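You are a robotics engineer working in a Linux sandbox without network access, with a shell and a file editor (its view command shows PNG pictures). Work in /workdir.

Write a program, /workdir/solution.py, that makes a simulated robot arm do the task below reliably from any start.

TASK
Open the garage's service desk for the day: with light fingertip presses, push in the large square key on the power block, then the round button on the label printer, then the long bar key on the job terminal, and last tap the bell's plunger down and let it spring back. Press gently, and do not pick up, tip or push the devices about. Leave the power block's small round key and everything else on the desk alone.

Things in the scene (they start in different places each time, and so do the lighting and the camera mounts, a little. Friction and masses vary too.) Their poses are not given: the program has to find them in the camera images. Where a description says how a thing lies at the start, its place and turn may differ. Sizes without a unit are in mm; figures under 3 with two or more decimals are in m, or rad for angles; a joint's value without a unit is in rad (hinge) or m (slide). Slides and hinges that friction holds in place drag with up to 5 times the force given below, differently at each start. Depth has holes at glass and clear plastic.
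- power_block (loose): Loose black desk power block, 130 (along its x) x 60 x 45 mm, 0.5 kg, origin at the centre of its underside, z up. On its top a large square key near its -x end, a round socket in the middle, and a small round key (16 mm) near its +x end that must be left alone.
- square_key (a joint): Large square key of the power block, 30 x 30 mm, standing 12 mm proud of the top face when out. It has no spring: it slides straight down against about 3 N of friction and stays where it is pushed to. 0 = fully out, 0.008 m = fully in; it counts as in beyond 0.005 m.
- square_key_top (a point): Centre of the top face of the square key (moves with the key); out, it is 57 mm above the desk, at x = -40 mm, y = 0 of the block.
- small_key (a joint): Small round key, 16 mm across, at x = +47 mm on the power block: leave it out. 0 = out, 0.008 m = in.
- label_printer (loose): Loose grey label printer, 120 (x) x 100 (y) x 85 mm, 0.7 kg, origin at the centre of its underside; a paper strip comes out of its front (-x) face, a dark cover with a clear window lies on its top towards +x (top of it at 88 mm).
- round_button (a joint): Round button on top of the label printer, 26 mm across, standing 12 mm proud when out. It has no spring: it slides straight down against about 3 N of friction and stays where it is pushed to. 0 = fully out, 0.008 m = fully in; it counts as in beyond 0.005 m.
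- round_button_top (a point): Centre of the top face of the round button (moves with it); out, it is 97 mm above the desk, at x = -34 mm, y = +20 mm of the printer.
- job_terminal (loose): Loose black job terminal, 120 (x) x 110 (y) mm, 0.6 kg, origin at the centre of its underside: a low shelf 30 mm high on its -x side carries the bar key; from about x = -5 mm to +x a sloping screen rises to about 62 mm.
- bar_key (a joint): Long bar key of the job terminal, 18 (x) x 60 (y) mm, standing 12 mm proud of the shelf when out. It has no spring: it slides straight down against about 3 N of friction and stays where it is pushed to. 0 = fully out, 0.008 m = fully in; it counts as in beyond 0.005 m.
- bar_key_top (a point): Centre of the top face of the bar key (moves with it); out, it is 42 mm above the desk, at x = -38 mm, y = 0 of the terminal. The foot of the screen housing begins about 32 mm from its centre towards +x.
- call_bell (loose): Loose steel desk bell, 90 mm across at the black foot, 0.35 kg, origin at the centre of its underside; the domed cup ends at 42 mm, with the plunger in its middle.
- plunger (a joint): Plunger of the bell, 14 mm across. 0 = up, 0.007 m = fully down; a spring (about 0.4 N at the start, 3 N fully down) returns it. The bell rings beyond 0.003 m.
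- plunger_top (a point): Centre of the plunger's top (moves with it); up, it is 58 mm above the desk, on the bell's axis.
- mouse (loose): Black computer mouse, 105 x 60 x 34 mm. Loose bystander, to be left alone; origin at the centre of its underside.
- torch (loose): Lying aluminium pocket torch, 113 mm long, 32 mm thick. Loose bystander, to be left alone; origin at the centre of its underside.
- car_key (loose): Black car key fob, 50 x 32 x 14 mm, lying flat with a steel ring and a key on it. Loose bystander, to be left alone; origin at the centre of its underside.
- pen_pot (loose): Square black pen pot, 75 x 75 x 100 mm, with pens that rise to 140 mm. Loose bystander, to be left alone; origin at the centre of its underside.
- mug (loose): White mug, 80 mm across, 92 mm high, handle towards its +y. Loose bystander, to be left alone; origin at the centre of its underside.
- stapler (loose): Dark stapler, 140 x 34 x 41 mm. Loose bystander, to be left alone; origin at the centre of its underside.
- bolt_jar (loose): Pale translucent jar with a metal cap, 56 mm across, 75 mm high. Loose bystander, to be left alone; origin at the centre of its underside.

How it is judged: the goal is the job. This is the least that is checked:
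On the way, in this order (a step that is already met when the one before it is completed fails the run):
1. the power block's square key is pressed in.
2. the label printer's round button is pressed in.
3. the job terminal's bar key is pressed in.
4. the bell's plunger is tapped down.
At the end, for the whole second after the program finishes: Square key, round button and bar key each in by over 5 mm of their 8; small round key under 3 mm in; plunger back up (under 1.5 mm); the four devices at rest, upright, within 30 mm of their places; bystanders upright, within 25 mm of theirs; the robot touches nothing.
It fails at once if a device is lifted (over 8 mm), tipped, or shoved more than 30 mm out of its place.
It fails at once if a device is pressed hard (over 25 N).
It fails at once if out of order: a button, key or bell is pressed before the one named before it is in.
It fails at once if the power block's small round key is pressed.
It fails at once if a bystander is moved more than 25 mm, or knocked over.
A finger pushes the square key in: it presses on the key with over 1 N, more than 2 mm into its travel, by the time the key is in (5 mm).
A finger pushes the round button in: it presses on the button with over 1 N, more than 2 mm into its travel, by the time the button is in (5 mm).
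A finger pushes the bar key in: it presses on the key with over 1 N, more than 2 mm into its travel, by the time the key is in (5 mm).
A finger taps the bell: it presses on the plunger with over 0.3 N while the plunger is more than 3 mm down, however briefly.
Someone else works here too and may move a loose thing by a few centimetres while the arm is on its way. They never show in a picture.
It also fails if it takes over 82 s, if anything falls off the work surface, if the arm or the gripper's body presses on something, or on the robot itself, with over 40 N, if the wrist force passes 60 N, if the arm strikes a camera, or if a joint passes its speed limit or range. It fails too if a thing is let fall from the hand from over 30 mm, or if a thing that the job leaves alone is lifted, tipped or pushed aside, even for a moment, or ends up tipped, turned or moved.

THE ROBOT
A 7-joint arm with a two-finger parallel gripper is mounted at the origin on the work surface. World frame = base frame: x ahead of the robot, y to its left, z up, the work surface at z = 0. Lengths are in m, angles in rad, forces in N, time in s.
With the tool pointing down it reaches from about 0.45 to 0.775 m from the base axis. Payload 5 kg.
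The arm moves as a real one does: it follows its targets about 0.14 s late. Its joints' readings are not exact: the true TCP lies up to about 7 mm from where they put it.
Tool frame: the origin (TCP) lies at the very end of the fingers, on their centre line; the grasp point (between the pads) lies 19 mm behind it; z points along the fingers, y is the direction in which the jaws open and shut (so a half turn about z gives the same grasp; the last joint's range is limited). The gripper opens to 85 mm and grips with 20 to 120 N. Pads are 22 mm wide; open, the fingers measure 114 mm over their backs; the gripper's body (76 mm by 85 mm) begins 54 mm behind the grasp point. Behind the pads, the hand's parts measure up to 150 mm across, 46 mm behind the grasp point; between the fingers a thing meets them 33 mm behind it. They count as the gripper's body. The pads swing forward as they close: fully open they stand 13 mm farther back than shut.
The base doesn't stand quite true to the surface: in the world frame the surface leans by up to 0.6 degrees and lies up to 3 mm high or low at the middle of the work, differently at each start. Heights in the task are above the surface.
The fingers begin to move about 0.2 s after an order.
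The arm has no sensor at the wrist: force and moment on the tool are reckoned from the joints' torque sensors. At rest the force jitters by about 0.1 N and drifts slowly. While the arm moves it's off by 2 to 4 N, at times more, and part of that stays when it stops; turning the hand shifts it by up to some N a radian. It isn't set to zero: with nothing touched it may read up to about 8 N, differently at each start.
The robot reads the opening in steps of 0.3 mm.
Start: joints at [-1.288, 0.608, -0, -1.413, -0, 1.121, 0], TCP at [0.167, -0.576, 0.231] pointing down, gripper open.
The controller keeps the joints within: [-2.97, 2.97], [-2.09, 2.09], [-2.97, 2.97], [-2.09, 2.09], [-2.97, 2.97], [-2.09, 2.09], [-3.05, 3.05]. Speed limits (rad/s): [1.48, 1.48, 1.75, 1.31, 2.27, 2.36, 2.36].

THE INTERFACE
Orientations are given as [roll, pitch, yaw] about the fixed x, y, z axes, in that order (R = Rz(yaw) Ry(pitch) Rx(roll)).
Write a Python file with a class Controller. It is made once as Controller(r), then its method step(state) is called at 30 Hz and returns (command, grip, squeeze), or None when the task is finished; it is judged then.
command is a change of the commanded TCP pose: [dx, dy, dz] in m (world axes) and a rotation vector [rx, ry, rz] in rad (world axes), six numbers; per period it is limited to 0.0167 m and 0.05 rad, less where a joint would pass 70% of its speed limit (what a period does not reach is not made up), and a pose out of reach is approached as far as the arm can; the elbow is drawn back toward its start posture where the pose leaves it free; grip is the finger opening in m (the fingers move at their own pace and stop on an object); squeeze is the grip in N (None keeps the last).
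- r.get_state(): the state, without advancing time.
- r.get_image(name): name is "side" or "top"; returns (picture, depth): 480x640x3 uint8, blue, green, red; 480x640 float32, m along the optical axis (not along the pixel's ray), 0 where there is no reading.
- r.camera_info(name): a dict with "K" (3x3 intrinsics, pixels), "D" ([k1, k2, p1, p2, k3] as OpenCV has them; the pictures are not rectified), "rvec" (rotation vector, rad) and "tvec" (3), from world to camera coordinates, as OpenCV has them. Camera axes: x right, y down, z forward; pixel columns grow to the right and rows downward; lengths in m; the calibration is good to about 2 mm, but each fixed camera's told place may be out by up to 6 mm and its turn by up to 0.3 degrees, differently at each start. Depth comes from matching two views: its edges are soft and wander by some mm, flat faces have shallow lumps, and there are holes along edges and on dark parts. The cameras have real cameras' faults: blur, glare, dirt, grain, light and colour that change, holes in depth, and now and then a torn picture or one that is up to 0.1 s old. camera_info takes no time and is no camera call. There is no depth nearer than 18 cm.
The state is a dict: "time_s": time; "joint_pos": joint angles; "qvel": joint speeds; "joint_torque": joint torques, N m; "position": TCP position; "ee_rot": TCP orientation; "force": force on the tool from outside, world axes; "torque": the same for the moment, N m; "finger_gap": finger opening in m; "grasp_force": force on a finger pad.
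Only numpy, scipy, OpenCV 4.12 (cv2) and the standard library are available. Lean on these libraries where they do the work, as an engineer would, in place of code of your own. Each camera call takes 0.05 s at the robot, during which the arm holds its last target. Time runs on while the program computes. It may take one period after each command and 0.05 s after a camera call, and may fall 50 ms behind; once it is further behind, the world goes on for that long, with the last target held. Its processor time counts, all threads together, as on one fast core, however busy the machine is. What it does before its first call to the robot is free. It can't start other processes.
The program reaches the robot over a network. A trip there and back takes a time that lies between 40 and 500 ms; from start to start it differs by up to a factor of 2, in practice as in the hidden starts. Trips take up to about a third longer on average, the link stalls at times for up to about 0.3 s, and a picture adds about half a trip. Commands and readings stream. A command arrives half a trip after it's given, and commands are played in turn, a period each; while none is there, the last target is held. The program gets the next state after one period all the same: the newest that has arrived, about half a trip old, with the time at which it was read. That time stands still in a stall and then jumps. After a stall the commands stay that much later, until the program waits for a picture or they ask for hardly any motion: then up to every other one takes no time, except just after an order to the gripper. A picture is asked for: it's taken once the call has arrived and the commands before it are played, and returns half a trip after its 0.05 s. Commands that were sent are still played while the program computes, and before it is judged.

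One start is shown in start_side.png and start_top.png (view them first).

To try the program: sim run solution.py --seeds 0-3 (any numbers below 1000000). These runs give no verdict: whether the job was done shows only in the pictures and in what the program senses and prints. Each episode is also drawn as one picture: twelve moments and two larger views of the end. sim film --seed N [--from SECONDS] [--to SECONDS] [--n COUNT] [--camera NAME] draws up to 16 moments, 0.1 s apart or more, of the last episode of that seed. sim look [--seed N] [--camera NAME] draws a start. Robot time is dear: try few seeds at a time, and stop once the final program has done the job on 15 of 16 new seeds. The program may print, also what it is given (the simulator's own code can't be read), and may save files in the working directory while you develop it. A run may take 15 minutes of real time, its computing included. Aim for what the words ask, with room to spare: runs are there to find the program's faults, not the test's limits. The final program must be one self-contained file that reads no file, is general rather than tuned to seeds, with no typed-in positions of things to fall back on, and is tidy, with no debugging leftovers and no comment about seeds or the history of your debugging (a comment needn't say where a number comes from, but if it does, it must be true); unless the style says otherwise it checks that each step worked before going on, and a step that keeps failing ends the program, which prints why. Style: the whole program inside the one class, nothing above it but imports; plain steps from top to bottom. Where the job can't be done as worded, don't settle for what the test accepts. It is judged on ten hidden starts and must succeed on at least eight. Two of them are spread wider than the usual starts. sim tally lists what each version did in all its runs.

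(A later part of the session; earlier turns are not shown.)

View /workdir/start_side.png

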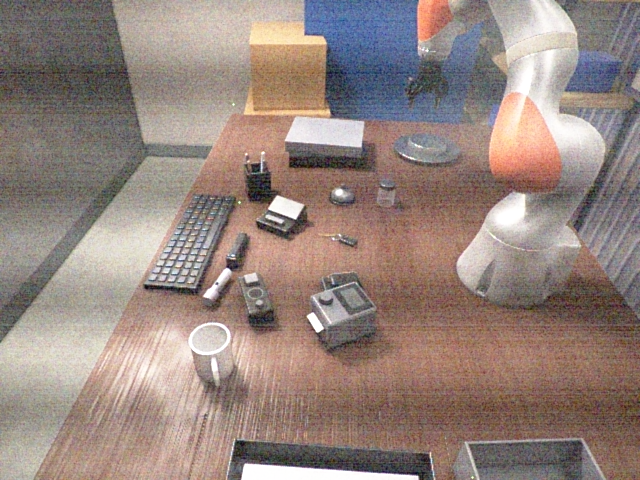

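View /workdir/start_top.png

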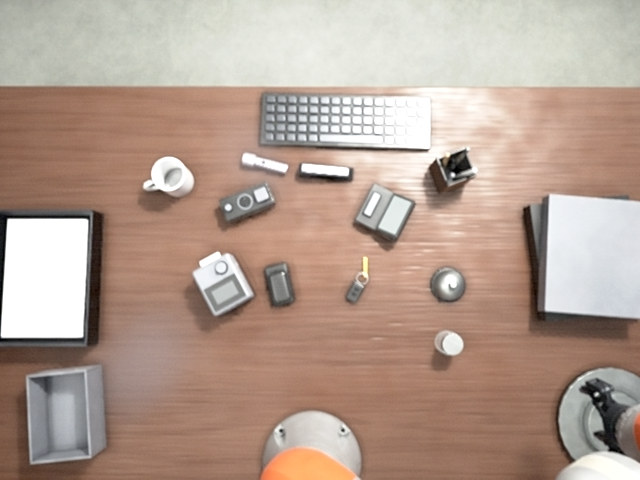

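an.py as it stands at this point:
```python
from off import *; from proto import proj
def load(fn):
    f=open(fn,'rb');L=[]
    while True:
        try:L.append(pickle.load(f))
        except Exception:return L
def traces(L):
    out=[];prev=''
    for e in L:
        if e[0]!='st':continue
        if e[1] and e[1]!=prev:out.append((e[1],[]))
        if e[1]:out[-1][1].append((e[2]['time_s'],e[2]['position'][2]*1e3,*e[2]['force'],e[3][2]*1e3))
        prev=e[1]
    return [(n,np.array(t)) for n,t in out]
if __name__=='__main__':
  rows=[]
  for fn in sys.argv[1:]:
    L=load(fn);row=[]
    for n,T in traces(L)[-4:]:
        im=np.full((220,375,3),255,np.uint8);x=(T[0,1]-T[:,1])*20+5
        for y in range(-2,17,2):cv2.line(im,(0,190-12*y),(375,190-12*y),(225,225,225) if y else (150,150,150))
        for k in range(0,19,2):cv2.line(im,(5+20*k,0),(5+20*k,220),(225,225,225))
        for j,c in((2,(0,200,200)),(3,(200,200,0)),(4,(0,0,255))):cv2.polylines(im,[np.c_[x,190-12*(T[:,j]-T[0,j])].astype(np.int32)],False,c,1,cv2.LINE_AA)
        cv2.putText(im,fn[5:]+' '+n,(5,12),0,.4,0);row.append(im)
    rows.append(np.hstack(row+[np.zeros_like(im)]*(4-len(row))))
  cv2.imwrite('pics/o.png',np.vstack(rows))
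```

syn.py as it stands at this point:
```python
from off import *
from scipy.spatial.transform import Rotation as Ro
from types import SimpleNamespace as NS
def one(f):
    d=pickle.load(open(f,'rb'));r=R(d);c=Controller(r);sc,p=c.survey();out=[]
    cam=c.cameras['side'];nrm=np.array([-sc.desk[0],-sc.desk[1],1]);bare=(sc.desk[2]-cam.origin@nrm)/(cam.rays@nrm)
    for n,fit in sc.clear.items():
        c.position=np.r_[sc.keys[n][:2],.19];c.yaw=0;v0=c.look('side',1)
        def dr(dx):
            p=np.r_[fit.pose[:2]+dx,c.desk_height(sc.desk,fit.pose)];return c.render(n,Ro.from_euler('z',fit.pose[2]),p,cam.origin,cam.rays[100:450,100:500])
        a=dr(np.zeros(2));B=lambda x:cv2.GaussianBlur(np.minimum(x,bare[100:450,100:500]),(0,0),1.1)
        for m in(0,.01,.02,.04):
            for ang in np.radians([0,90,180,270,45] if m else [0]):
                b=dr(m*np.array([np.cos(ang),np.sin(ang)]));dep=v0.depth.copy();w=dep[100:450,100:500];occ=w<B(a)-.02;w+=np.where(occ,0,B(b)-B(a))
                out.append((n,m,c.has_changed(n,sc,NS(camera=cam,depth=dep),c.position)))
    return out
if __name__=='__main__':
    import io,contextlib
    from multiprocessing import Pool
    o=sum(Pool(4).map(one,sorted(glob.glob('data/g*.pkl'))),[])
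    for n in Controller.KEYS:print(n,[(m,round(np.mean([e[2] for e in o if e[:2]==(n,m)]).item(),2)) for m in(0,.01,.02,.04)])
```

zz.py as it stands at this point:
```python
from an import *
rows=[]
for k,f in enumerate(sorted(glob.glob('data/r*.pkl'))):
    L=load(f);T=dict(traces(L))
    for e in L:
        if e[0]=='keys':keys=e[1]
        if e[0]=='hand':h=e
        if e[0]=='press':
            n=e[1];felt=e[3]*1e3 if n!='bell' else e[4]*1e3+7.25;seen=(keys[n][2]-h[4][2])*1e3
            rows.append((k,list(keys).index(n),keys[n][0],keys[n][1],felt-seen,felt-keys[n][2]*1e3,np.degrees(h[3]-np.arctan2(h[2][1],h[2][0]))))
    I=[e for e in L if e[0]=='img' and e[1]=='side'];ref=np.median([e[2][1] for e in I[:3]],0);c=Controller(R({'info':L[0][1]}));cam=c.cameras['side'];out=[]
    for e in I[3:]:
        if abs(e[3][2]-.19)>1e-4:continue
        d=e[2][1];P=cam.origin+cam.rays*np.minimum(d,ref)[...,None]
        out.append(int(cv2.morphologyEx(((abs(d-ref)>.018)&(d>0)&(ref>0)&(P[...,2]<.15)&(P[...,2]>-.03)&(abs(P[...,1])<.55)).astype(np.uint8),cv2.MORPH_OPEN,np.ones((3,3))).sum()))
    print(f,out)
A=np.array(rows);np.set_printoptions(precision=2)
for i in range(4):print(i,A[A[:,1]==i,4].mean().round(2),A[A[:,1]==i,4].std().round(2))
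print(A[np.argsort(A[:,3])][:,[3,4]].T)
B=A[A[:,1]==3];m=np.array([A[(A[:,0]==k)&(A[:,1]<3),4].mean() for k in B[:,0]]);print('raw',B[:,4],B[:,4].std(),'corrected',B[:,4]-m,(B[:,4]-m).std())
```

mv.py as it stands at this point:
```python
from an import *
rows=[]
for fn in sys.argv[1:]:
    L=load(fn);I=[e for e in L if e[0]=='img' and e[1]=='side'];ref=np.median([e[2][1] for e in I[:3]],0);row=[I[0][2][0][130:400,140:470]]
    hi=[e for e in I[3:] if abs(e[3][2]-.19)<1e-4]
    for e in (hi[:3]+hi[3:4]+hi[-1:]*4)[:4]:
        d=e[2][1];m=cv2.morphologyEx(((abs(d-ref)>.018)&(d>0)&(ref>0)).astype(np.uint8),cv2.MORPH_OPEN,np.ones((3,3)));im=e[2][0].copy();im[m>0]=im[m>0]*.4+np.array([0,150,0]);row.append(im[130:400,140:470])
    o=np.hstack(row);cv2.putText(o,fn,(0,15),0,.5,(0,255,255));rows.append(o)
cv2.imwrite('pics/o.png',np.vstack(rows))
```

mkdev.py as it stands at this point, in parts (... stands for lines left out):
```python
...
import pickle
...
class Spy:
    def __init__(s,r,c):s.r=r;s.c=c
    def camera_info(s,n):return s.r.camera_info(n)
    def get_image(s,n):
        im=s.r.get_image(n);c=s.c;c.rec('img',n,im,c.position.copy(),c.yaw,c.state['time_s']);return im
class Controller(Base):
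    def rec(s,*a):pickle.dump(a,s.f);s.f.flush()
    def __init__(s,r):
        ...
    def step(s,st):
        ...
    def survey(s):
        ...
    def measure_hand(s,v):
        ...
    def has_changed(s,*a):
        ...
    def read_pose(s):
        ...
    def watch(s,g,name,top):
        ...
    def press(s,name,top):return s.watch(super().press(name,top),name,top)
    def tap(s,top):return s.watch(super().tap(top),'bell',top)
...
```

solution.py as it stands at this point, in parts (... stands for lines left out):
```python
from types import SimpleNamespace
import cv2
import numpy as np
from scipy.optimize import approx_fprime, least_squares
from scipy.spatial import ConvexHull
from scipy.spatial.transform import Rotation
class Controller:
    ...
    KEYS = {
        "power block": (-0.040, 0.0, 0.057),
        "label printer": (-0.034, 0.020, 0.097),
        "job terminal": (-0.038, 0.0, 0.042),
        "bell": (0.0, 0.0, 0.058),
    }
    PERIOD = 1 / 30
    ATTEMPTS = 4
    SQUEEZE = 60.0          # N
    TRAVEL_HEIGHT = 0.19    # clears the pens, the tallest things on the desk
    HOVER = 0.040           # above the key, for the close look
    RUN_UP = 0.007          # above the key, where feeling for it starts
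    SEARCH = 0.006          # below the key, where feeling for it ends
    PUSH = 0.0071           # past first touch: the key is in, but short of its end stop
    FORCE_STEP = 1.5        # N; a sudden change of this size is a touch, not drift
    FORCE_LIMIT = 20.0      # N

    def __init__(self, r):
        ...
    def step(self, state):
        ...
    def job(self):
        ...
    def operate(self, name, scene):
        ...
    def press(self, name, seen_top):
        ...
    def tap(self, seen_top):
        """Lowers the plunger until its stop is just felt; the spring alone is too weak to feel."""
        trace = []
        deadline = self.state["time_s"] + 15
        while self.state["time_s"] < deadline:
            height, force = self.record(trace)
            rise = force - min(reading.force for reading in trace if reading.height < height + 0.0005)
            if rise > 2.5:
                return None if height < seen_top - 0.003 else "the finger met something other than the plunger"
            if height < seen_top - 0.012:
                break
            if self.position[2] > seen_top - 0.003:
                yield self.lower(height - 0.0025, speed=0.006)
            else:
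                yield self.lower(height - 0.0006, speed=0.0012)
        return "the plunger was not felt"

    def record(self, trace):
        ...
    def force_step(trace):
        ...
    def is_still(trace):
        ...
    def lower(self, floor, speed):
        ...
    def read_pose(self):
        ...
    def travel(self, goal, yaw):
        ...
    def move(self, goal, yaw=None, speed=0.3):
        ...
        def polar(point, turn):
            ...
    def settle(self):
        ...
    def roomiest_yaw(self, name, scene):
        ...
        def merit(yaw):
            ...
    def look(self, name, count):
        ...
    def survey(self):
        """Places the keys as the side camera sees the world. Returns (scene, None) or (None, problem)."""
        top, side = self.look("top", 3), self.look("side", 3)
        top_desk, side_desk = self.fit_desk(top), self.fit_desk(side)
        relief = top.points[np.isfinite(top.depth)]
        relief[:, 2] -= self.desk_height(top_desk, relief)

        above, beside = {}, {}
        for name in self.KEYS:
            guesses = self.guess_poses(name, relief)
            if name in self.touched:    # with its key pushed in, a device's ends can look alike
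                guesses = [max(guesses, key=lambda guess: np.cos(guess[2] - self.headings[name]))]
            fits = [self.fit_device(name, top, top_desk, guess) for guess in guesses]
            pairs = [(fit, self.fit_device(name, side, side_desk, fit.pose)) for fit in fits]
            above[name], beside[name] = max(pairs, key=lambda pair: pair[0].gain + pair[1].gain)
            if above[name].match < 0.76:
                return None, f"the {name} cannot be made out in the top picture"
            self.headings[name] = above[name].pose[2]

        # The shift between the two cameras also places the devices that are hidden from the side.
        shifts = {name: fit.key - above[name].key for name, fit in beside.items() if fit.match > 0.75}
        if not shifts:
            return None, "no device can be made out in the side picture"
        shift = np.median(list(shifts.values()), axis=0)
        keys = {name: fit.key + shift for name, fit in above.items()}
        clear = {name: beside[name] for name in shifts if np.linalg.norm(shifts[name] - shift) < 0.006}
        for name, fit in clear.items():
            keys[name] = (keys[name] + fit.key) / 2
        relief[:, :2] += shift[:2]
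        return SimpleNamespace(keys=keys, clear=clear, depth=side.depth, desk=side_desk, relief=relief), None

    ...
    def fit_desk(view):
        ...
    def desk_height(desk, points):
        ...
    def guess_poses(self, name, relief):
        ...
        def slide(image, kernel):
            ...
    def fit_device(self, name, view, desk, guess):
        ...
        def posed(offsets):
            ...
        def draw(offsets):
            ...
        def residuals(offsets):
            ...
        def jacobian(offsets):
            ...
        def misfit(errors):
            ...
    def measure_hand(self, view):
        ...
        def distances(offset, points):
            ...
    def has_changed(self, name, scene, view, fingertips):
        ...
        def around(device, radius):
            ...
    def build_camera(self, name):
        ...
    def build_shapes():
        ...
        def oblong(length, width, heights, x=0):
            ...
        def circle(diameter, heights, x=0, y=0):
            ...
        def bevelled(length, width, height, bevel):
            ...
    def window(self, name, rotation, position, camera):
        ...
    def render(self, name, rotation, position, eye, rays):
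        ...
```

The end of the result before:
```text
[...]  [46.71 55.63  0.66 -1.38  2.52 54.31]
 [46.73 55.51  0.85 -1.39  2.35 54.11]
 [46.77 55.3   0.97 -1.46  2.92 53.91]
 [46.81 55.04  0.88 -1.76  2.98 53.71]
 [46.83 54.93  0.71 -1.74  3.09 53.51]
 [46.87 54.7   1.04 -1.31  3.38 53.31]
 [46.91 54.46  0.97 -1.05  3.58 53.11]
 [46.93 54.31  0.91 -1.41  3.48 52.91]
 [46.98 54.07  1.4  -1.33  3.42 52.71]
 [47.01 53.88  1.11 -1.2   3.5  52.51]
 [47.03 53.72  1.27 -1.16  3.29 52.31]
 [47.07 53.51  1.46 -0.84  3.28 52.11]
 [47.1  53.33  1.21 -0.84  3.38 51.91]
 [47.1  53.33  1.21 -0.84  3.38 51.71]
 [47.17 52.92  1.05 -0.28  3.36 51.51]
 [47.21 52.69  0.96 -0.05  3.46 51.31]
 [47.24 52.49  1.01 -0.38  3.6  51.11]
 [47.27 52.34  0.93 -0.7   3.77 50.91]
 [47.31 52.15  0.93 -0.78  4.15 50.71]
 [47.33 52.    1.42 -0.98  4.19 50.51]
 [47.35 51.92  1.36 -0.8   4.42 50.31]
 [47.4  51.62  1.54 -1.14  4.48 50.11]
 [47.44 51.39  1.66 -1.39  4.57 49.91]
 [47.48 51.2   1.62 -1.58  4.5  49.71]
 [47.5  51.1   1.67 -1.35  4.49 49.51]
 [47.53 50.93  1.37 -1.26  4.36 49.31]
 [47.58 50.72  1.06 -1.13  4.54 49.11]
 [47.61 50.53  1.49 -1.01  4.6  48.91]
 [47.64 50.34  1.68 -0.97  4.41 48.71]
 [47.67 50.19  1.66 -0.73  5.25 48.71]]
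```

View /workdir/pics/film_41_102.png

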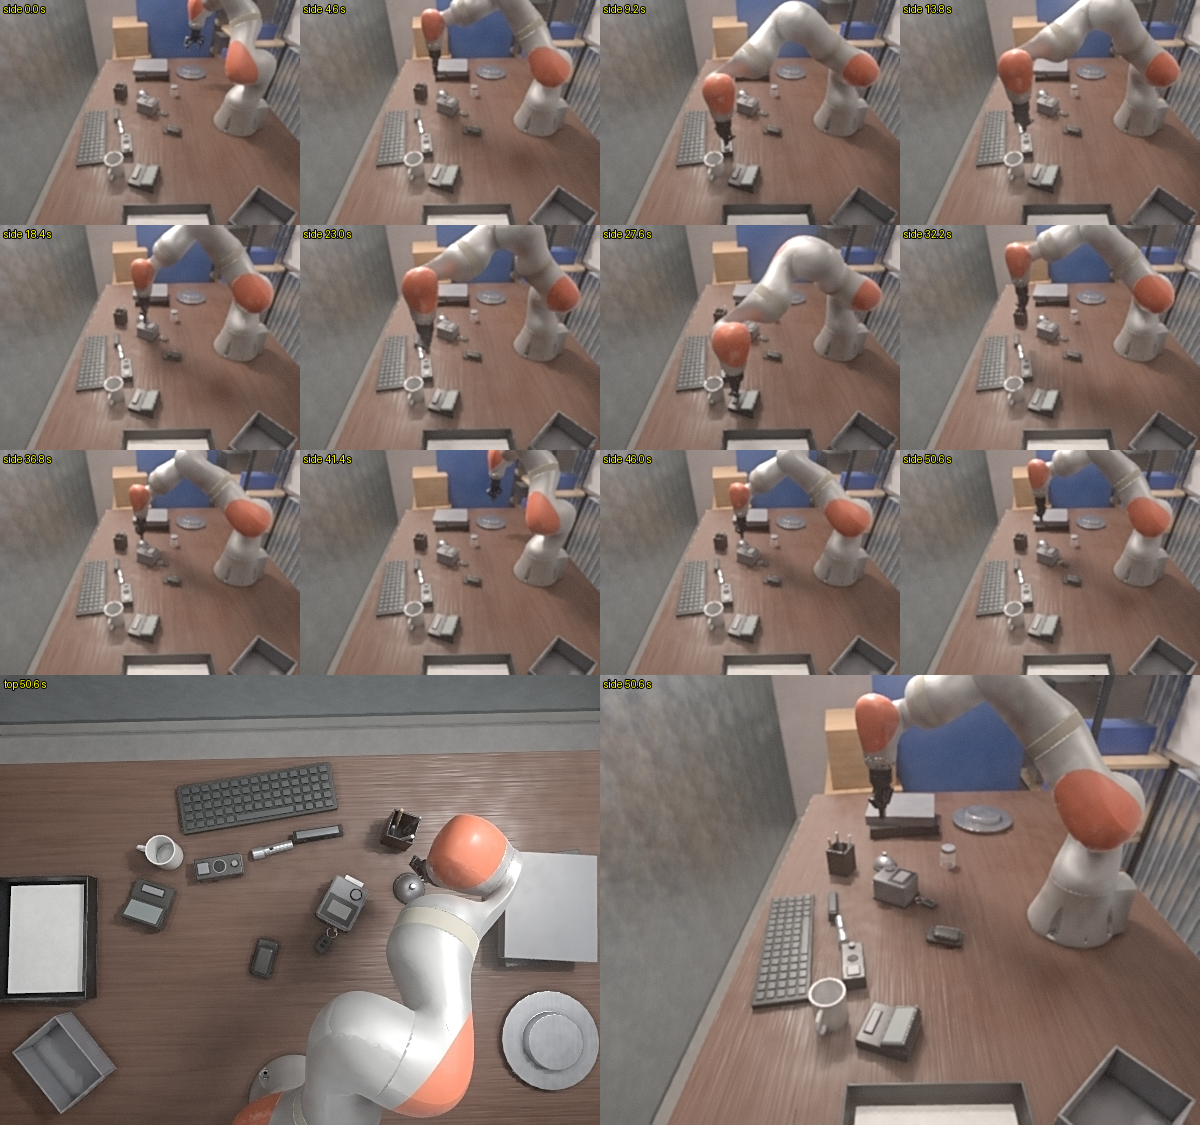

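```bash
cd /workdir; cat > hv.py <<'E'
from an import *
from scipy.spatial.transform import Rotation as Ro
from types import SimpleNamespace as NS
def hands(f):
    L=load(f);out=[];img=None
    for e in L:
        if e[0]=='img':img=e[2][0]
        if e[0]=='keys':keys=e[1]
        if e[0]=='hand':h=e;him=img
        if e[0]=='press':
            n=e[1];felt=e[3] if n!='bell' else e[4]+.00725
            if np.isfinite(felt) and felt>.03 and (n!='bell' or e[2]-e[4]<.0115):out.append(NS(f=f,n=n,info=L[0][1],depth=h[1].astype(float),pos=h[2],yaw=h[3],est=h[4],z=keys[n][2]-felt,img=him,key=keys[n]))
    return out
if __name__=='__main__':
    A=sum([hands(f) for f in sorted(glob.glob('data/r*.pkl'))],[]);pickle.dump(A,open('hands.pkl','wb'));print(len(A))
    A.sort(key=lambda h:h.est[2]-h.z);rows=[]
    for h in A[-4:]+A[:2]:
        c=Controller(R({'info':h.info}));cam=c.cameras['side'];P=cam.origin+cam.rays*h.depth[...,None];R0=Ro.from_euler('z',h.yaw);tip=h.pos+np.r_[h.est[:2],h.z]
        w=c.window('hand',R0,tip,cam);Q=R0.inv().apply(P[w].reshape(-1,3)-tip);d=np.min([(Q@f[:,:3].T+f[:,3]).max(1) for f in c.shapes['hand'].faces],0).reshape(P[w].shape[:2])
        t=tile(d*2,300);cv2.putText(t,'%s %.1f'%(h.f[5:],(h.est[2]-h.z)*1e3),(0,15),0,.5,(0,0,0))
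        im=np.full((750,300,3),255,np.uint8)
        for q in Q[np.isfinite(Q[:,0])]*1e3:
            if abs(q[:2]).max()<90:cv2.circle(im,(int(10+4*np.hypot(*q[:2])),int(700-3*q[2])),1,(255,0,0),-1)
        for z in range(0,240,20):cv2.line(im,(0,700-3*z),(300,700-3*z),(200,200,200))
        cv2.line(im,(162,0),(162,750),(200,200,200))
        rows.append(np.vstack([cv2.resize(h.img[w],(300,300)) if h.img is not None else t,t,im]))
    cv2.imwrite('pics/o.png',np.hstack(rows))
E
python3 hv.py
```

View /workdir/pics/o.png

```text
57
```

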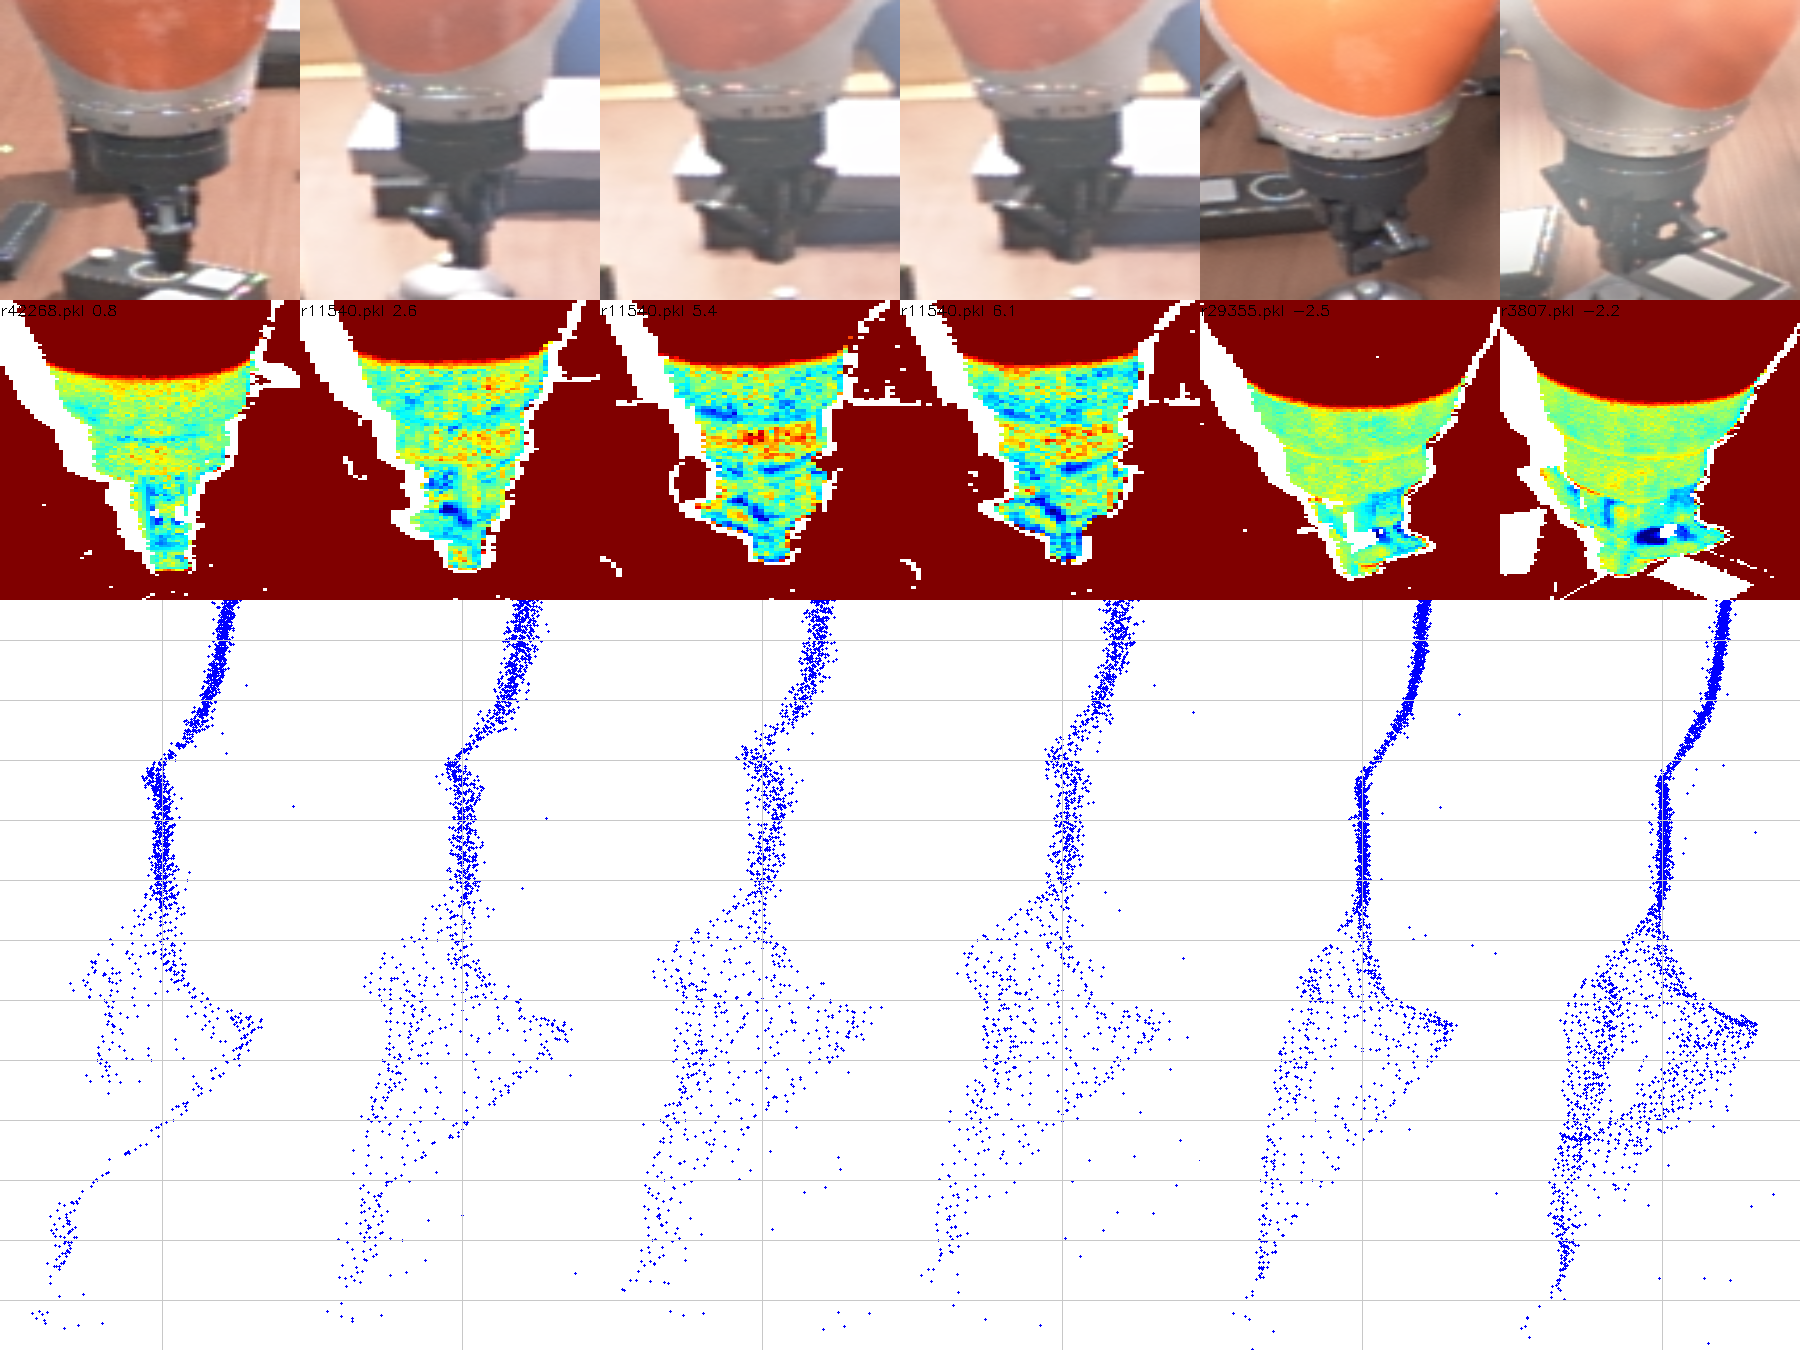

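```bash
cd /workdir; cat > z2.py <<'E'
from hv import *
A=pickle.load(open('hands.pkl','rb'));rows=[];S={}
for h in A:
    if h.f not in S:
        L=load(h.f);I=[e for e in L if e[0]=='img'];d={'info':h.info,'top':[e[2] for e in I[:3]],'side':[e[2] for e in I[3:6]]}
        if not I:S[h.f]=None;continue
        c=Controller(R(d));S[h.f]=(c,c.survey()[0],c.fit_desk(c.look('top',3)));print(h.f,c.cameras['side'].origin*100)
    if S[h.f] is None:continue
    c,sc,td=S[h.f];cam=c.cameras['side'];P=cam.origin+cam.rays*sc.depth[...,None];res=P[...,2]-c.desk_height(sc.desk,P);m=(np.linalg.norm(P[...,:2]-h.key[:2],axis=-1)<.15)&(abs(res)<.008)
    felt=h.key[2]-h.z;H=c.KEYS[h.n][2];pl=c.desk_height(sc.desk,h.key)+H
    rows.append((list(S).index(h.f),list(c.KEYS).index(h.n),h.key[1]*1e3,(h.key[2]-pl)*1e3,np.median(res[m])*1e3,(felt-pl+h.est[2])*1e3,(felt-pl)*1e3,(felt-c.desk_height(td,h.key)-H)*1e3,(felt-H)*1e3))
B=np.array(rows);np.save('B.npy',B);print('run dev y key-plane localres err(plane) felt-sideplane felt-topplane felt-H');print(B)
E
python3 z2.py
```

```text
data/r10384.pkl [47.8 90.6 79.1]
data/r11540.pkl [50.5 90.8 77.8]
data/r122.pkl [48.8 88.8 77.6]
data/r12985.pkl [47.3 89.1 79.3]
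data/r243.pkl [51.3 92.1 78.3]
data/r29355.pkl [48.9 91.5 80.6]
data/r31601.pkl [50.1 90.1 78.2]
data/r37329.pkl [51.7 91.8 80.9]
data/r3803.pkl [48.8 90.7 79.9]
data/r3807.pkl [49.9 90.2 80.1]
data/r42268.pkl [51.2 90.4 80.2]
data/r4612.pkl [50.1 91.7 77.9]
data/r7899.pkl [46.7 92.3 76.5]
run dev y key-plane localres err(plane) felt-sideplane felt-topplane felt-H
[[   0.     0.  -224.3    0.2    0.4    0.7    6.2    5.6   -0.4]
 [   0.     1.   -18.2    0.     0.1    0.8    5.8    5.6    1.5]
 [   0.     2.   326.5   -0.2   -0.2   -0.2    5.3    5.4    4.6]
 [   0.     3.  -121.7    0.2    0.4   -0.6    6.1    5.7    0.6]
 [   1.     0.   223.5    0.     0.1   -0.4    2.5    6.9    2.6]
 [   1.     1.  -183.8   -1.3   -0.1    1.3    0.9    7.9   -0.1]
 [   1.     2.   366.4    0.4   -0.1   -0.2    3.1    6.8    3.6]
 [   1.     3.  -345.5   -3.5   -0.7    2.6    0.7    8.5   -0.7]
 [   1.     3.  -345.3   -3.6   -0.7    1.8    0.7    8.6   -0.7]
 [   2.     0.  -282.4   -0.3    0.2   -1.1   -2.3    3.7    1.3]
 [   2.     1.  -161.    -0.2   -0.2    0.    -1.7    4.3    3. ]
 [   2.     2.   216.5    0.8   -0.1   -0.2   -1.3    2.7    5.2]
 [   2.     3.   -20.     0.2    0.     0.7   -1.8    3.3    3.4]
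 [   3.     0.  -173.8    0.2   -0.6    0.6    3.8    3.     3.5]
 [   3.     1.    34.7    0.2   -0.4   -0.     4.3    3.3    5.9]
 [   3.     2.   220.3   -0.2    0.1   -1.1    3.4    3.3    4.9]
 [   3.     3.  -310.    -0.2   -0.1    0.6    3.2    3.     0.6]
 [   4.     0.   342.6   -0.8    0.    -0.1   11.1   -0.7    0.8]
 [   4.     1.   181.5   -0.2    0.2   -0.2   12.1   -0.8    0.9]
 [   4.     2.  -286.4    0.6    0.3    0.7   13.    -1.5    3.1]
 [   4.     3.   -63.7    0.2   -0.1    0.1   12.4   -1.4    1.7]
 [   5.     0.   199.     0.    -0.    -0.7    2.9   -3.     4. ]
 [   5.     1.    50.8    0.     0.2   -1.7    3.    -3.1    2.6]
 [   5.     2.  -277.6    0.    -0.2    0.8    4.4   -2.1    1. ]
 [   5.     3.   325.6    0.     0.    -2.5    3.    -3.     4.5]
 [   7.     0.   -31.4    0.1   -0.2   -0.7   -0.4    1.8    4.2]
 [   7.     1.   192.2   -0.1    0.1   -1.2   -0.     2.6    5.1]
 [   7.     2.  -241.1    0.9   -0.1    0.8   -0.4    0.1    4.7]
 [   7.     3.   263.3   -0.1    0.1   -1.1    0.1    2.8    5.5]
 [   8.     0.   101.3    0.    -0.    -1.     6.8    9.4    3.9]
 [   8.     1.  -215.2    0.    -0.     0.4    7.7   10.4    3.1]
 [   8.     2.   273.9    0.    -0.1   -0.1    5.5    8.2    5.2]
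 [   8.     3.  -398.8   -0.    -0.2    0.5    8.1   10.9    3.1]
 [   9.     0.   233.6    0.1    0.3   -1.4    4.3    1.4    2.6]
 [   9.     1.   266.3    0.2    0.2   -1.9    3.9    0.8    2.4]
 [   9.     2.    -1.    -0.1    0.2   -1.5    2.9    0.4   -0.6]
 [   9.     3.  -289.    -0.6   -0.3    0.2    3.8    2.2   -1.8]
 [  10.     0.  -208.1    0.1   -0.2   -0.4   -2.1    2.2    0.8]
 [  10.     1.   352.4   -0.1   -0.    -2.3   -3.2    1.5   -1.9]
 [  10.     2.   236.9   -0.2    0.2   -1.4   -2.8    2.1   -0.9]
 [  10.     3.  -382.7    0.2   -0.1   -1.4   -1.4    2.7    1.9]
 [  11.     0.   -22.    -0.4   -0.1   -0.4   -0.3    4.6    2. ]
 [  11.     1.    72.1    0.    -0.2    0.9    0.4    4.8    2.1]
 [  11.     2.  -358.    -1.     0.1   -1.    -1.4    5.     2.8]
 [  11.     3.   398.     0.5    0.1   -1.5    1.7    5.1    2.4]
 [  12.     0.   436.8    0.    -0.1   -1.7    4.7   -1.5    3. ]
 [  12.     1.   -60.9    0.    -0.9   -0.3    4.8    1.1    2.1]
 [  12.     2.   206.5    0.     0.1   -0.4    4.6   -0.5    2.1]
 [  12.     3.  -379.8    0.    -0.4   -2.     4.9    3.1    2.9]
 [  13.     0.   248.4    0.     0.1   -0.9    0.1    1.9    1.3]
 [  13.     1.  -142.6    0.    -0.1   -0.8   -2.4    0.1   -0.6]
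 [  13.     2.  -377.3    0.    -0.3   -1.9   -3.5   -0.7   -1.5]
 [  13.     3.   304.7    0.    -0.1   -0.8   -0.     1.4   -0.9]]
```

```bash
cd /workdir; python3 - <<'E'
s=open('solution.py').read()
def rep(a,b):
    global s
    assert s.count(a)==1,a
    s=s.replace(a,b)
a=s.index("        # The shift between the two cameras");b=s.index("        return SimpleNamespace(keys=keys")
s=s[:a]+'''        # The devices that are clear in both pictures give the shift from one camera to the other.
        shifts = {name: (fit.key - above[name].key)[:2] for name, fit in beside.items() if fit.match > 0.75}
        usual = np.median(list(shifts.values()) or [np.zeros(2)], axis=0)
        clear = {name: beside[name] for name in shifts if np.linalg.norm(shifts[name] - usual) < 0.007}
        if not clear:
            return None, "no device can be made out in the side picture"
        relief[:, :2] += usual

        # The shift varies a little over the desk, so the nearest devices count most.
        keys = {}
        for name, fit in above.items():
            weights = [(0.2 + np.linalg.norm(fit.key - above[other].key)) ** -2 for other in clear]
            place = fit.key[:2] + np.average([shifts[other] for other in clear], axis=0, weights=weights)
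            keys[name] = np.array([*place, self.desk_height(side_desk, place) + self.KEYS[name][2]])
'''+s[b:]
rep("RUN_UP = 0.007 ","RUN_UP = 0.010 ")
rep("height < seen_top - 0.003 else","height < seen_top else")
rep("self.position[2] > seen_top - 0.003","self.position[2] > seen_top - 0.002")
open('solution.py','w').write(s)
s=open('mkdev.py').read()
rep("c.rec('img',n,im,","c.rec('img',n,(None,im[1]),")
open('mkdev.py','w').write(s)
E
python3 syn.py; python3 mkdev.py; sim run dev.py --seeds 102,108,109
```

```text
power block [(0, 0.0), (0.01, 1.0), (0.02, 1.0), (0.04, 1.0)]
label printer [(0, 0.0), (0.01, 1.0), (0.02, 1.0), (0.04, 1.0)]
job terminal [(0, 0.0), (0.01, 0.99), (0.02, 1.0), (0.04, 1.0)]
bell [(0, 0.0), (0.01, 1.0), (0.02, 1.0), (0.04, 1.0)]
seed 102: ran (46.83 s, 2.06 s of it while the program computed)
  peaks (forces smoothed over 0.04 s; joint_speed as a share of its limit): {'wrist_N': 12.52, 'joint_speed': 0.44}
  printed:
    data/r11540.pkl
      survey 0.0 {'power b': [631.0, 223.0, 57.0], 'label p': [546.0, -184.0, 96.0], 'job ter': [574.0, 366.0, 42.0], 'bell': [569.0, -345.0, 57.0]} hidden {'bell'}
      power block   t 9.4-14.4 felt-seen -0.7 depth 6.9 below seen 7.6 F 6.9 None  hand [-1.2 -3.7 -3.2] yaw 30
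      label printer t 18.9-23.3 felt-seen 1.1 depth 6.8 below seen 5.7 F 8.5 None  hand [ 2.7 -4.2  0.4] yaw 0
      job terminal  t 28.4-33.1 felt-seen -0.6 depth 6.6 below seen 7.2 F 12.4 None  hand [-2.2 -3.4 -3.6] yaw -45
      bell          t 38.4-44.6 felt-seen nan depth nan below seen 6.1 F 5.8 None  hand [ 5.5 -4.5  0.6] yaw 0
    The service desk is open.
seed 108: ran (46.33 s, 2.01 s of it while the program computed)
  peaks (forces smoothed over 0.04 s; joint_speed as a share of its limit): {'wrist_N': 12.43, 'joint_speed': 0.61}
  printed:
    data/r19855.pkl
      survey 0.0 {'power b': [415.0, 354.0, 59.0], 'label p': [642.0, -17.0, 99.0], 'job ter': [483.0, -34.0, 42.0], 'bell': [591.0, -285.0, 57.0]} hidden set()
      power block   t 9.0-13.8 felt-seen -0.3 depth 6.8 below seen 7.1 F 11.0 None  hand [-0.6  3.2 -3.7] yaw 0
      label printer t 18.4-23.2 felt-seen -0.8 depth 6.7 below seen 7.4 F 10.2 None  hand [ 3.7  5.8 -5.4] yaw -0
      job terminal  t 27.0-31.8 felt-seen -0.5 depth 6.9 below seen 7.4 F 6.2 None  hand [ 2.3  4.1 -4.7] yaw 15
      bell          t 36.0-44.1 felt-seen nan depth nan below seen 8.3 F 5.1 None  hand [ 5.2  5.6 -6.9] yaw 0
    The service desk is open.
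seed 109: ran (48.0 s, 2.07 s of it while the program computed)
  peaks (forces smoothed over 0.04 s; joint_speed as a share of its limit): {'wrist_N': 10.82, 'joint_speed': 0.51}
  printed:
    data/r46617.pkl
      survey 0.0 {'power b': [460.0, 172.0, 56.0], 'label p': [423.0, 363.0, 95.0], 'job ter': [542.0, -416.0, 45.0], 'bell': [512.0, -29.0, 58.0]} hidden set()
      power block   t 8.6-14.0 felt-seen -2.4 depth 7.0 below seen 9.4 F 6.3 None  hand [-6.   6.3 -6.4] yaw 0
      label printer t 18.0-23.2 felt-seen -1.5 depth 7.0 below seen 8.5 F 4.6 None  hand [-7.2  5.1 -5.4] yaw 0
      job terminal  t 29.3-34.3 felt-seen -1.2 depth 6.7 below seen 7.9 F 11.7 None  hand [-0.7  7.8 -7.9] yaw -15
      bell          t 38.6-45.7 felt-seen nan depth nan below seen 7.3 F 5.3 None  hand [-3.4  8.3 -4.8] yaw 0
    The service desk is open.
seed 102 drawn, picture: /workdir/pics/film_49_102.png
seed 108 drawn, picture: /workdir/pics/film_49_108.png
seed 109 drawn, picture: /workdir/pics/film_49_109.png
3 run
```

```bash
cd /workdir; for s in 200-203 204-207; do sim run solution.py --seeds $s | grep -v -e drawn -e printed; done
```

```text
seed 200: ran (47.47 s, 2.11 s of it while the program computed)
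  peaks (forces smoothed over 0.04 s; joint_speed as a share of its limit): {'wrist_N': 12.32, 'joint_speed': 0.49}
    The service desk is open.
seed 201: ran (47.49 s, 1.88 s of it while the program computed)
  peaks (forces smoothed over 0.04 s; joint_speed as a share of its limit): {'wrist_N': 8.95, 'joint_speed': 0.61}
    The service desk is open.
seed 202: ran (44.38 s, 2.08 s of it while the program computed)
  peaks (forces smoothed over 0.04 s; joint_speed as a share of its limit): {'wrist_N': 12.31, 'joint_speed': 0.48}
    The service desk is open.
seed 203: ran (44.63 s, 1.82 s of it while the program computed)
  peaks (forces smoothed over 0.04 s; joint_speed as a share of its limit): {'wrist_N': 12.25, 'joint_speed': 0.51}
    The service desk is open.
4 run
seed 204: ran (45.6 s, 1.99 s of it while the program computed)
  peaks (forces smoothed over 0.04 s; joint_speed as a share of its limit): {'wrist_N': 12.28, 'joint_speed': 0.62}
    The service desk is open.
seed 205: ran (45.11 s, 2.02 s of it while the program computed)
  peaks (forces smoothed over 0.04 s; joint_speed as a share of its limit): {'wrist_N': 12.41, 'joint_speed': 0.58}
    The service desk is open.
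seed 206: ran (43.28 s, 1.95 s of it while the program computed)
  peaks (forces smoothed over 0.04 s; joint_speed as a share of its limit): {'wrist_N': 12.45, 'joint_speed': 0.48}
    The service desk is open.
seed 207: ran (45.78 s, 2.1 s of it while the program computed)
  peaks (forces smoothed over 0.04 s; joint_speed as a share of its limit): {'wrist_N': 12.25, 'joint_speed': 0.54}
    The service desk is open.
4 run
```

```bash
cd /workdir; for s in 208-211 212-215; do sim run solution.py --seeds $s | grep -v -e drawn -e printed; done; sim tally; python3 - <<'E'
import cv2,glob,numpy as np
T=[]
for s in range(200,216):
    im=cv2.imread(glob.glob('pics/film_*_%d.png'%s)[0]);a=cv2.resize(im[55:200,60:240],(300,242));b=cv2.resize(im[675+110:675+400,600+120:600+480],(300,242));o=np.hstack([a,b]);cv2.putText(o,str(s),(3,15),0,.5,(0,255,255));T.append(o)
T+=[T[0]*0]*2
cv2.imwrite('pics/o.png',np.vstack([np.hstack(T[i:i+3]) for i in range(0,18,3)]))
E
```

View /workdir/pics/o.png

```text
seed 208: ran (43.0 s, 2.02 s of it while the program computed)
  peaks (forces smoothed over 0.04 s; joint_speed as a share of its limit): {'wrist_N': 12.08, 'joint_speed': 0.65}
    The service desk is open.
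seed 209: ran (46.54 s, 1.98 s of it while the program computed)
  peaks (forces smoothed over 0.04 s; joint_speed as a share of its limit): {'wrist_N': 12.41, 'joint_speed': 0.46}
    The service desk is open.
seed 210: ran (46.91 s, 2.11 s of it while the program computed)
  peaks (forces smoothed over 0.04 s; joint_speed as a share of its limit): {'wrist_N': 12.55, 'joint_speed': 0.6}
    The service desk is open.
seed 211: ran (45.06 s, 2.12 s of it while the program computed)
  peaks (forces smoothed over 0.04 s; joint_speed as a share of its limit): {'wrist_N': 12.32, 'joint_speed': 0.5}
    The service desk is open.
4 run
seed 212: ran (41.23 s, 2.14 s of it while the program computed)
  peaks (forces smoothed over 0.04 s; joint_speed as a share of its limit): {'wrist_N': 11.2, 'joint_speed': 0.5}
    The service desk is open.
seed 213: ran (47.12 s, 1.96 s of it while the program computed)
  peaks (forces smoothed over 0.04 s; joint_speed as a share of its limit): {'wrist_N': 9.64, 'joint_speed': 0.45}
    The service desk is open.
seed 214: ran (44.44 s, 1.99 s of it while the program computed)
  peaks (forces smoothed over 0.04 s; joint_speed as a share of its limit): {'wrist_N': 12.3, 'joint_speed': 0.47}
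    The service desk is open.
seed 215: ran (40.98 s, 1.95 s of it while the program computed)
  peaks (forces smoothed over 0.04 s; joint_speed as a share of its limit): {'wrist_N': 9.93, 'joint_speed': 0.65}
    The service desk is open.
4 run
versions 1-1: 4 runs
version 2, exp1.py: 1 runs, on seeds 0; peak wrist force 61 N, highest fall 0 mm, largest shift of a thing to be left alone 0 mm
version 3, exp1.py: 1 runs, on seeds 0; peak wrist force 24 N, highest fall 0 mm, largest shift of a thing to be left alone 0 mm
version 4, grab.py: 16 runs, on seeds 4-19; peak wrist force 0 N, highest fall 0 mm, largest shift of a thing to be left alone 0 mm
version 5, dev.py: 3 runs, on seeds 1-3; peak wrist force 12 N, highest fall 0 mm, largest shift of a thing to be left alone 0 mm
version 6, dev.py: 5 runs, on seeds 5-9; peak wrist force 13 N, highest fall 0 mm, largest shift of a thing to be left alone 0 mm
version 7, dev.py: 5 runs, on seeds 10-11,14-15,17; peak wrist force 12 N, highest fall 0 mm, largest shift of a thing to be left alone 0 mm
version 8, inj.py: 1 runs, on seeds 14; peak wrist force 6 N, highest fall 0 mm, largest shift of a thing to be left alone 0 mm
version 9, inj.py: 1 runs, on seeds 14; peak wrist force 8 N, highest fall 0 mm, largest shift of a thing to be left alone 0 mm
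version 10, solution.py: 8 runs, on seeds 100-107; peak wrist force 12 N, highest fall 0 mm, largest shift of a thing to be left alone 0 mm
version 11, dev.py: 1 runs, on seeds 102; peak wrist force 14 N, highest fall 0 mm, largest shift of a thing to be left alone 0 mm
version 12, dev.py: 3 runs, on seeds 102,108-109; peak wrist force 12 N, highest fall 0 mm, largest shift of a thing to be left alone 0 mm
version 13, solution.py as it stands: 16 runs, on seeds 200-215; peak wrist force 13 N, highest fall 0 mm, largest shift of a thing to be left alone 0 mm
```

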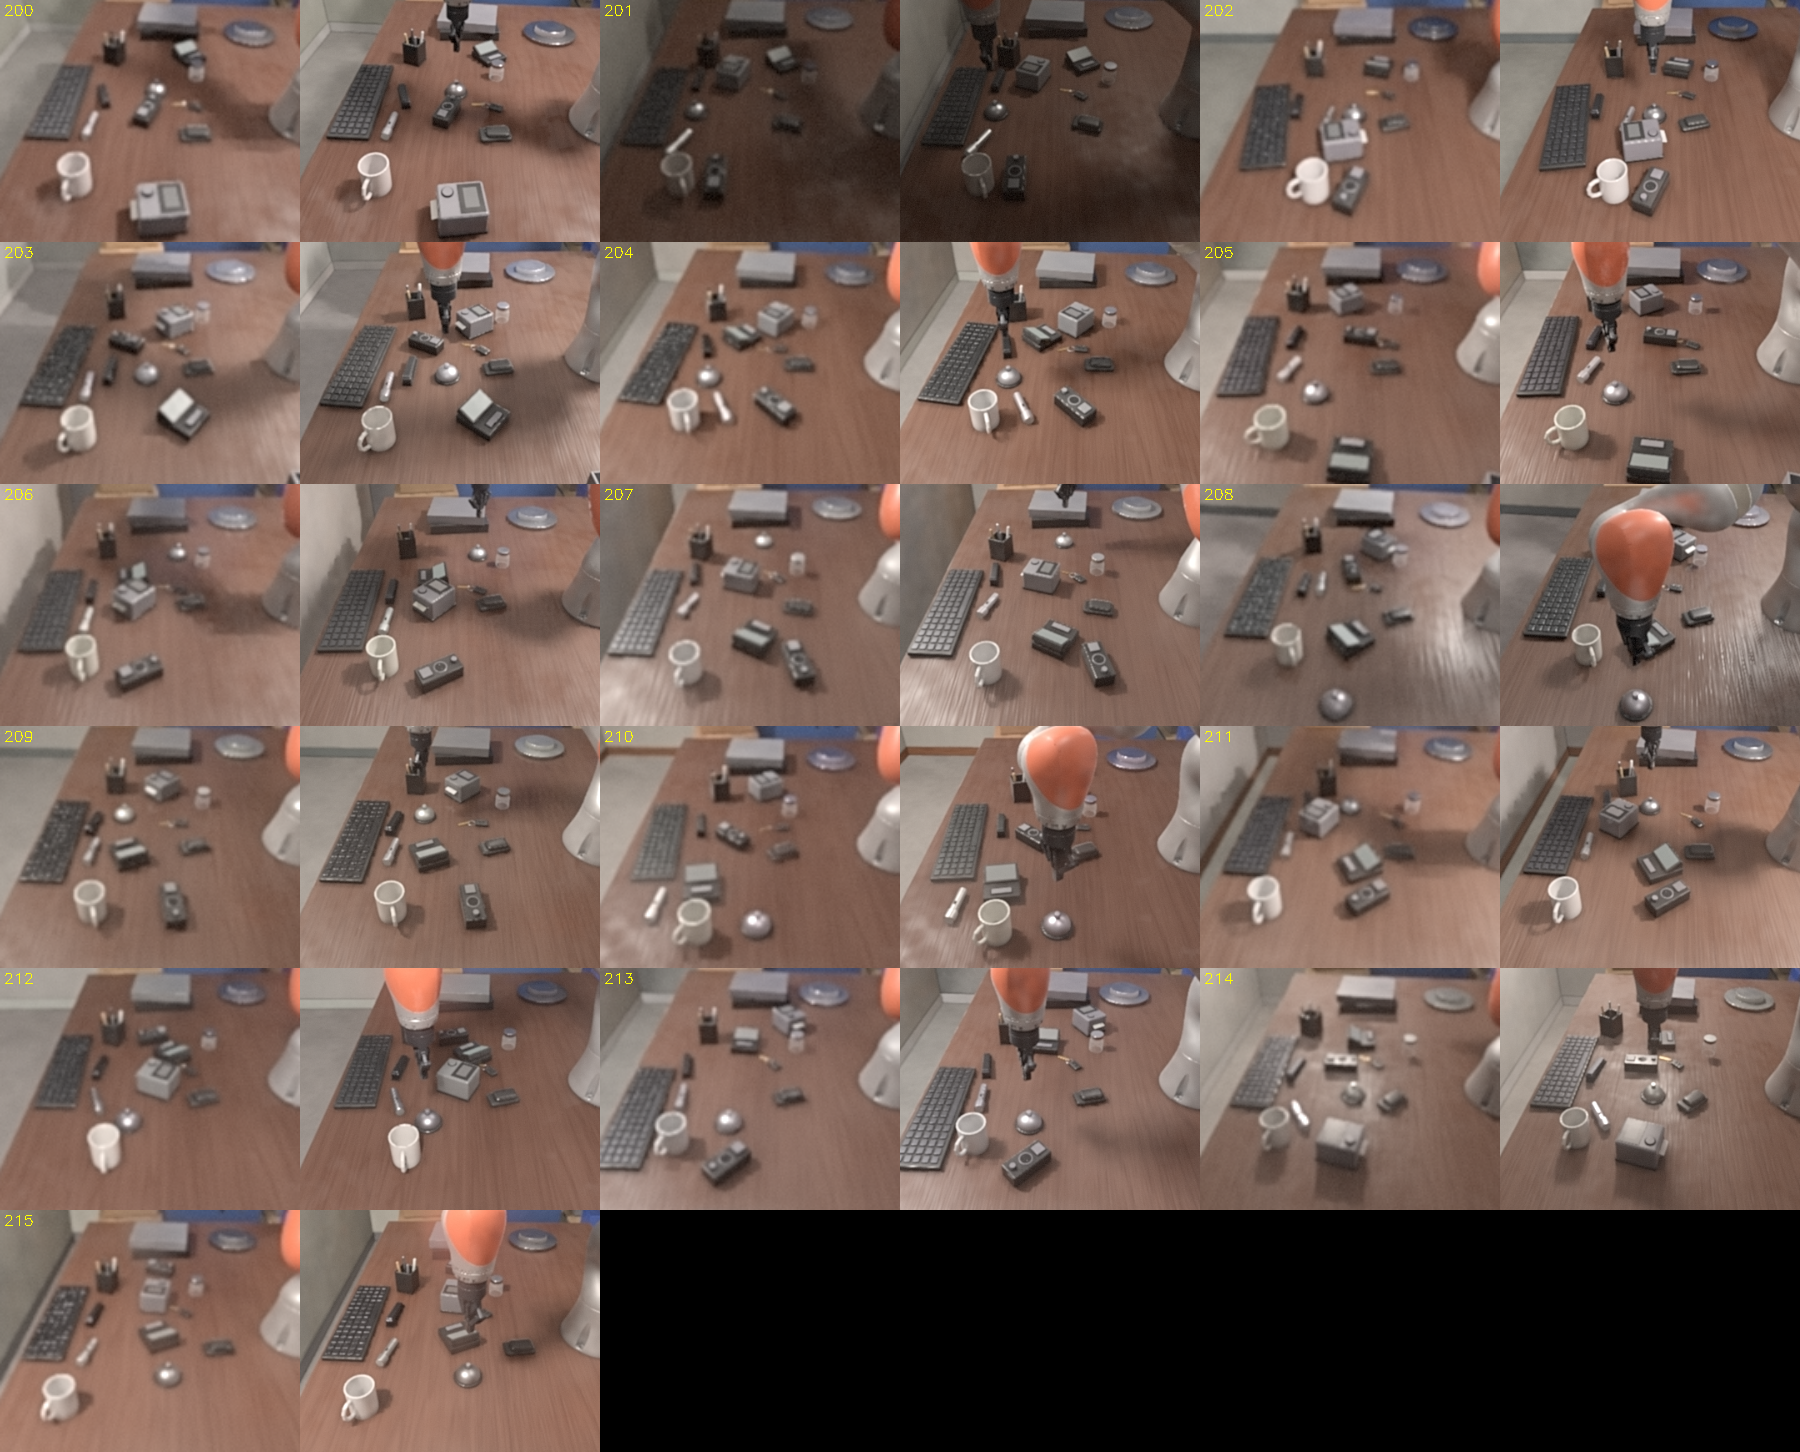

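```bash
cd /workdir; cat > fin.py <<'E'
from an import *
from scipy.spatial.transform import Rotation as Ro
T=[]
for f in sorted(glob.glob('data/g*.pkl')):
    d=pickle.load(open(f,'rb'));c=Controller(R(d));sc,_=c.survey();im=d['side'][0][0];row=[]
    for n,k in sc.keys.items():
        u,v=proj(d['info']['side'],k[None])[0];o=cv2.warpAffine(im,np.array([[2.,0,45-2*u],[0,2,45-2*v]]),(90,90),flags=cv2.INTER_CUBIC);cv2.circle(o,(45,45),2,(0,0,255),-1);row.append(o)
    T.append(np.hstack(row))
cv2.imwrite('pics/o.png',np.vstack([np.hstack(T[i:i+4]) for i in range(0,20,4)]))
out=[]
for f in sorted(glob.glob('data/r*.pkl')):
    L=load(f);I=[e for e in L if e[0]=='img']
    if not I:continue
    c=Controller(R({'info':L[0][1],'top':[e[2] for e in I[:3]],'side':[e[2] for e in I[3:6]]}));sc,_=c.survey();cam=c.cameras['side'];k=sc.keys['power block'];a=c.headings['power block'];r=[]
    late=np.array([e[2][1] for e in I[9:] if e[1]=='side']);late[late==0]=np.nan
    for p in(k,k+.087*np.array([np.cos(a),np.sin(a),0])):
        u,v=np.round(proj(L[0][1]['side'],p[None])[0]).astype(int);w=np.s_[v-1:v+2,u-1:u+2]
        r.append(np.nanmedian((late[:,v-1:v+2,u-1:u+2]-sc.depth[w])*cam.rays[w][...,2])*-1e3)
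    out.append(r)
print('drop of square key / small key in side depth, mm');print(np.array(out).T)
E
python3 fin.py; grep -n -i -E "dbg|seed|print\(|open\(" solution.py; wc -l solution.py
```

View /workdir/pics/o.png

```text
drop of square key / small key in side depth, mm
[[   8.3    7.1   11.     8.     7.9    8.5    8.    11.9    8.6    7.6    7.1    6.5    6.7    6.6    7.4]
 [-132.3   -1.4   -2.7    1.7   -0.6    0.9   -3.4   -0.7   -0.1    0.  -161.1   -2.6   -0.6    0.5   -0.8]]
52:            print("The service desk is open.")
54:            print(f"Stopped: {reason}.")
74:                print(f"{name}: {problem}")
512 solution.py
```

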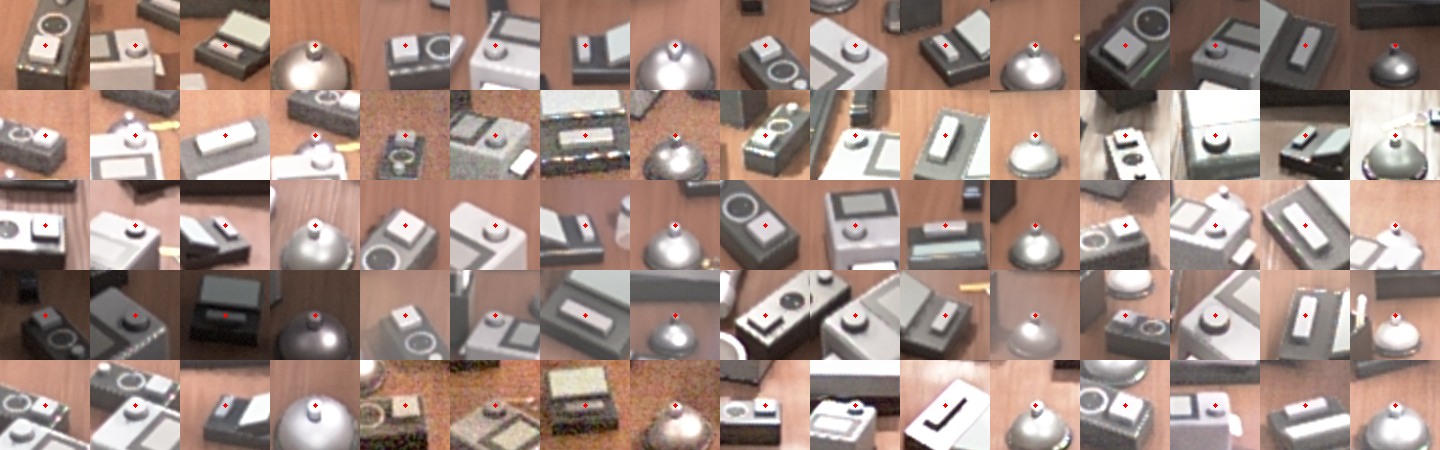

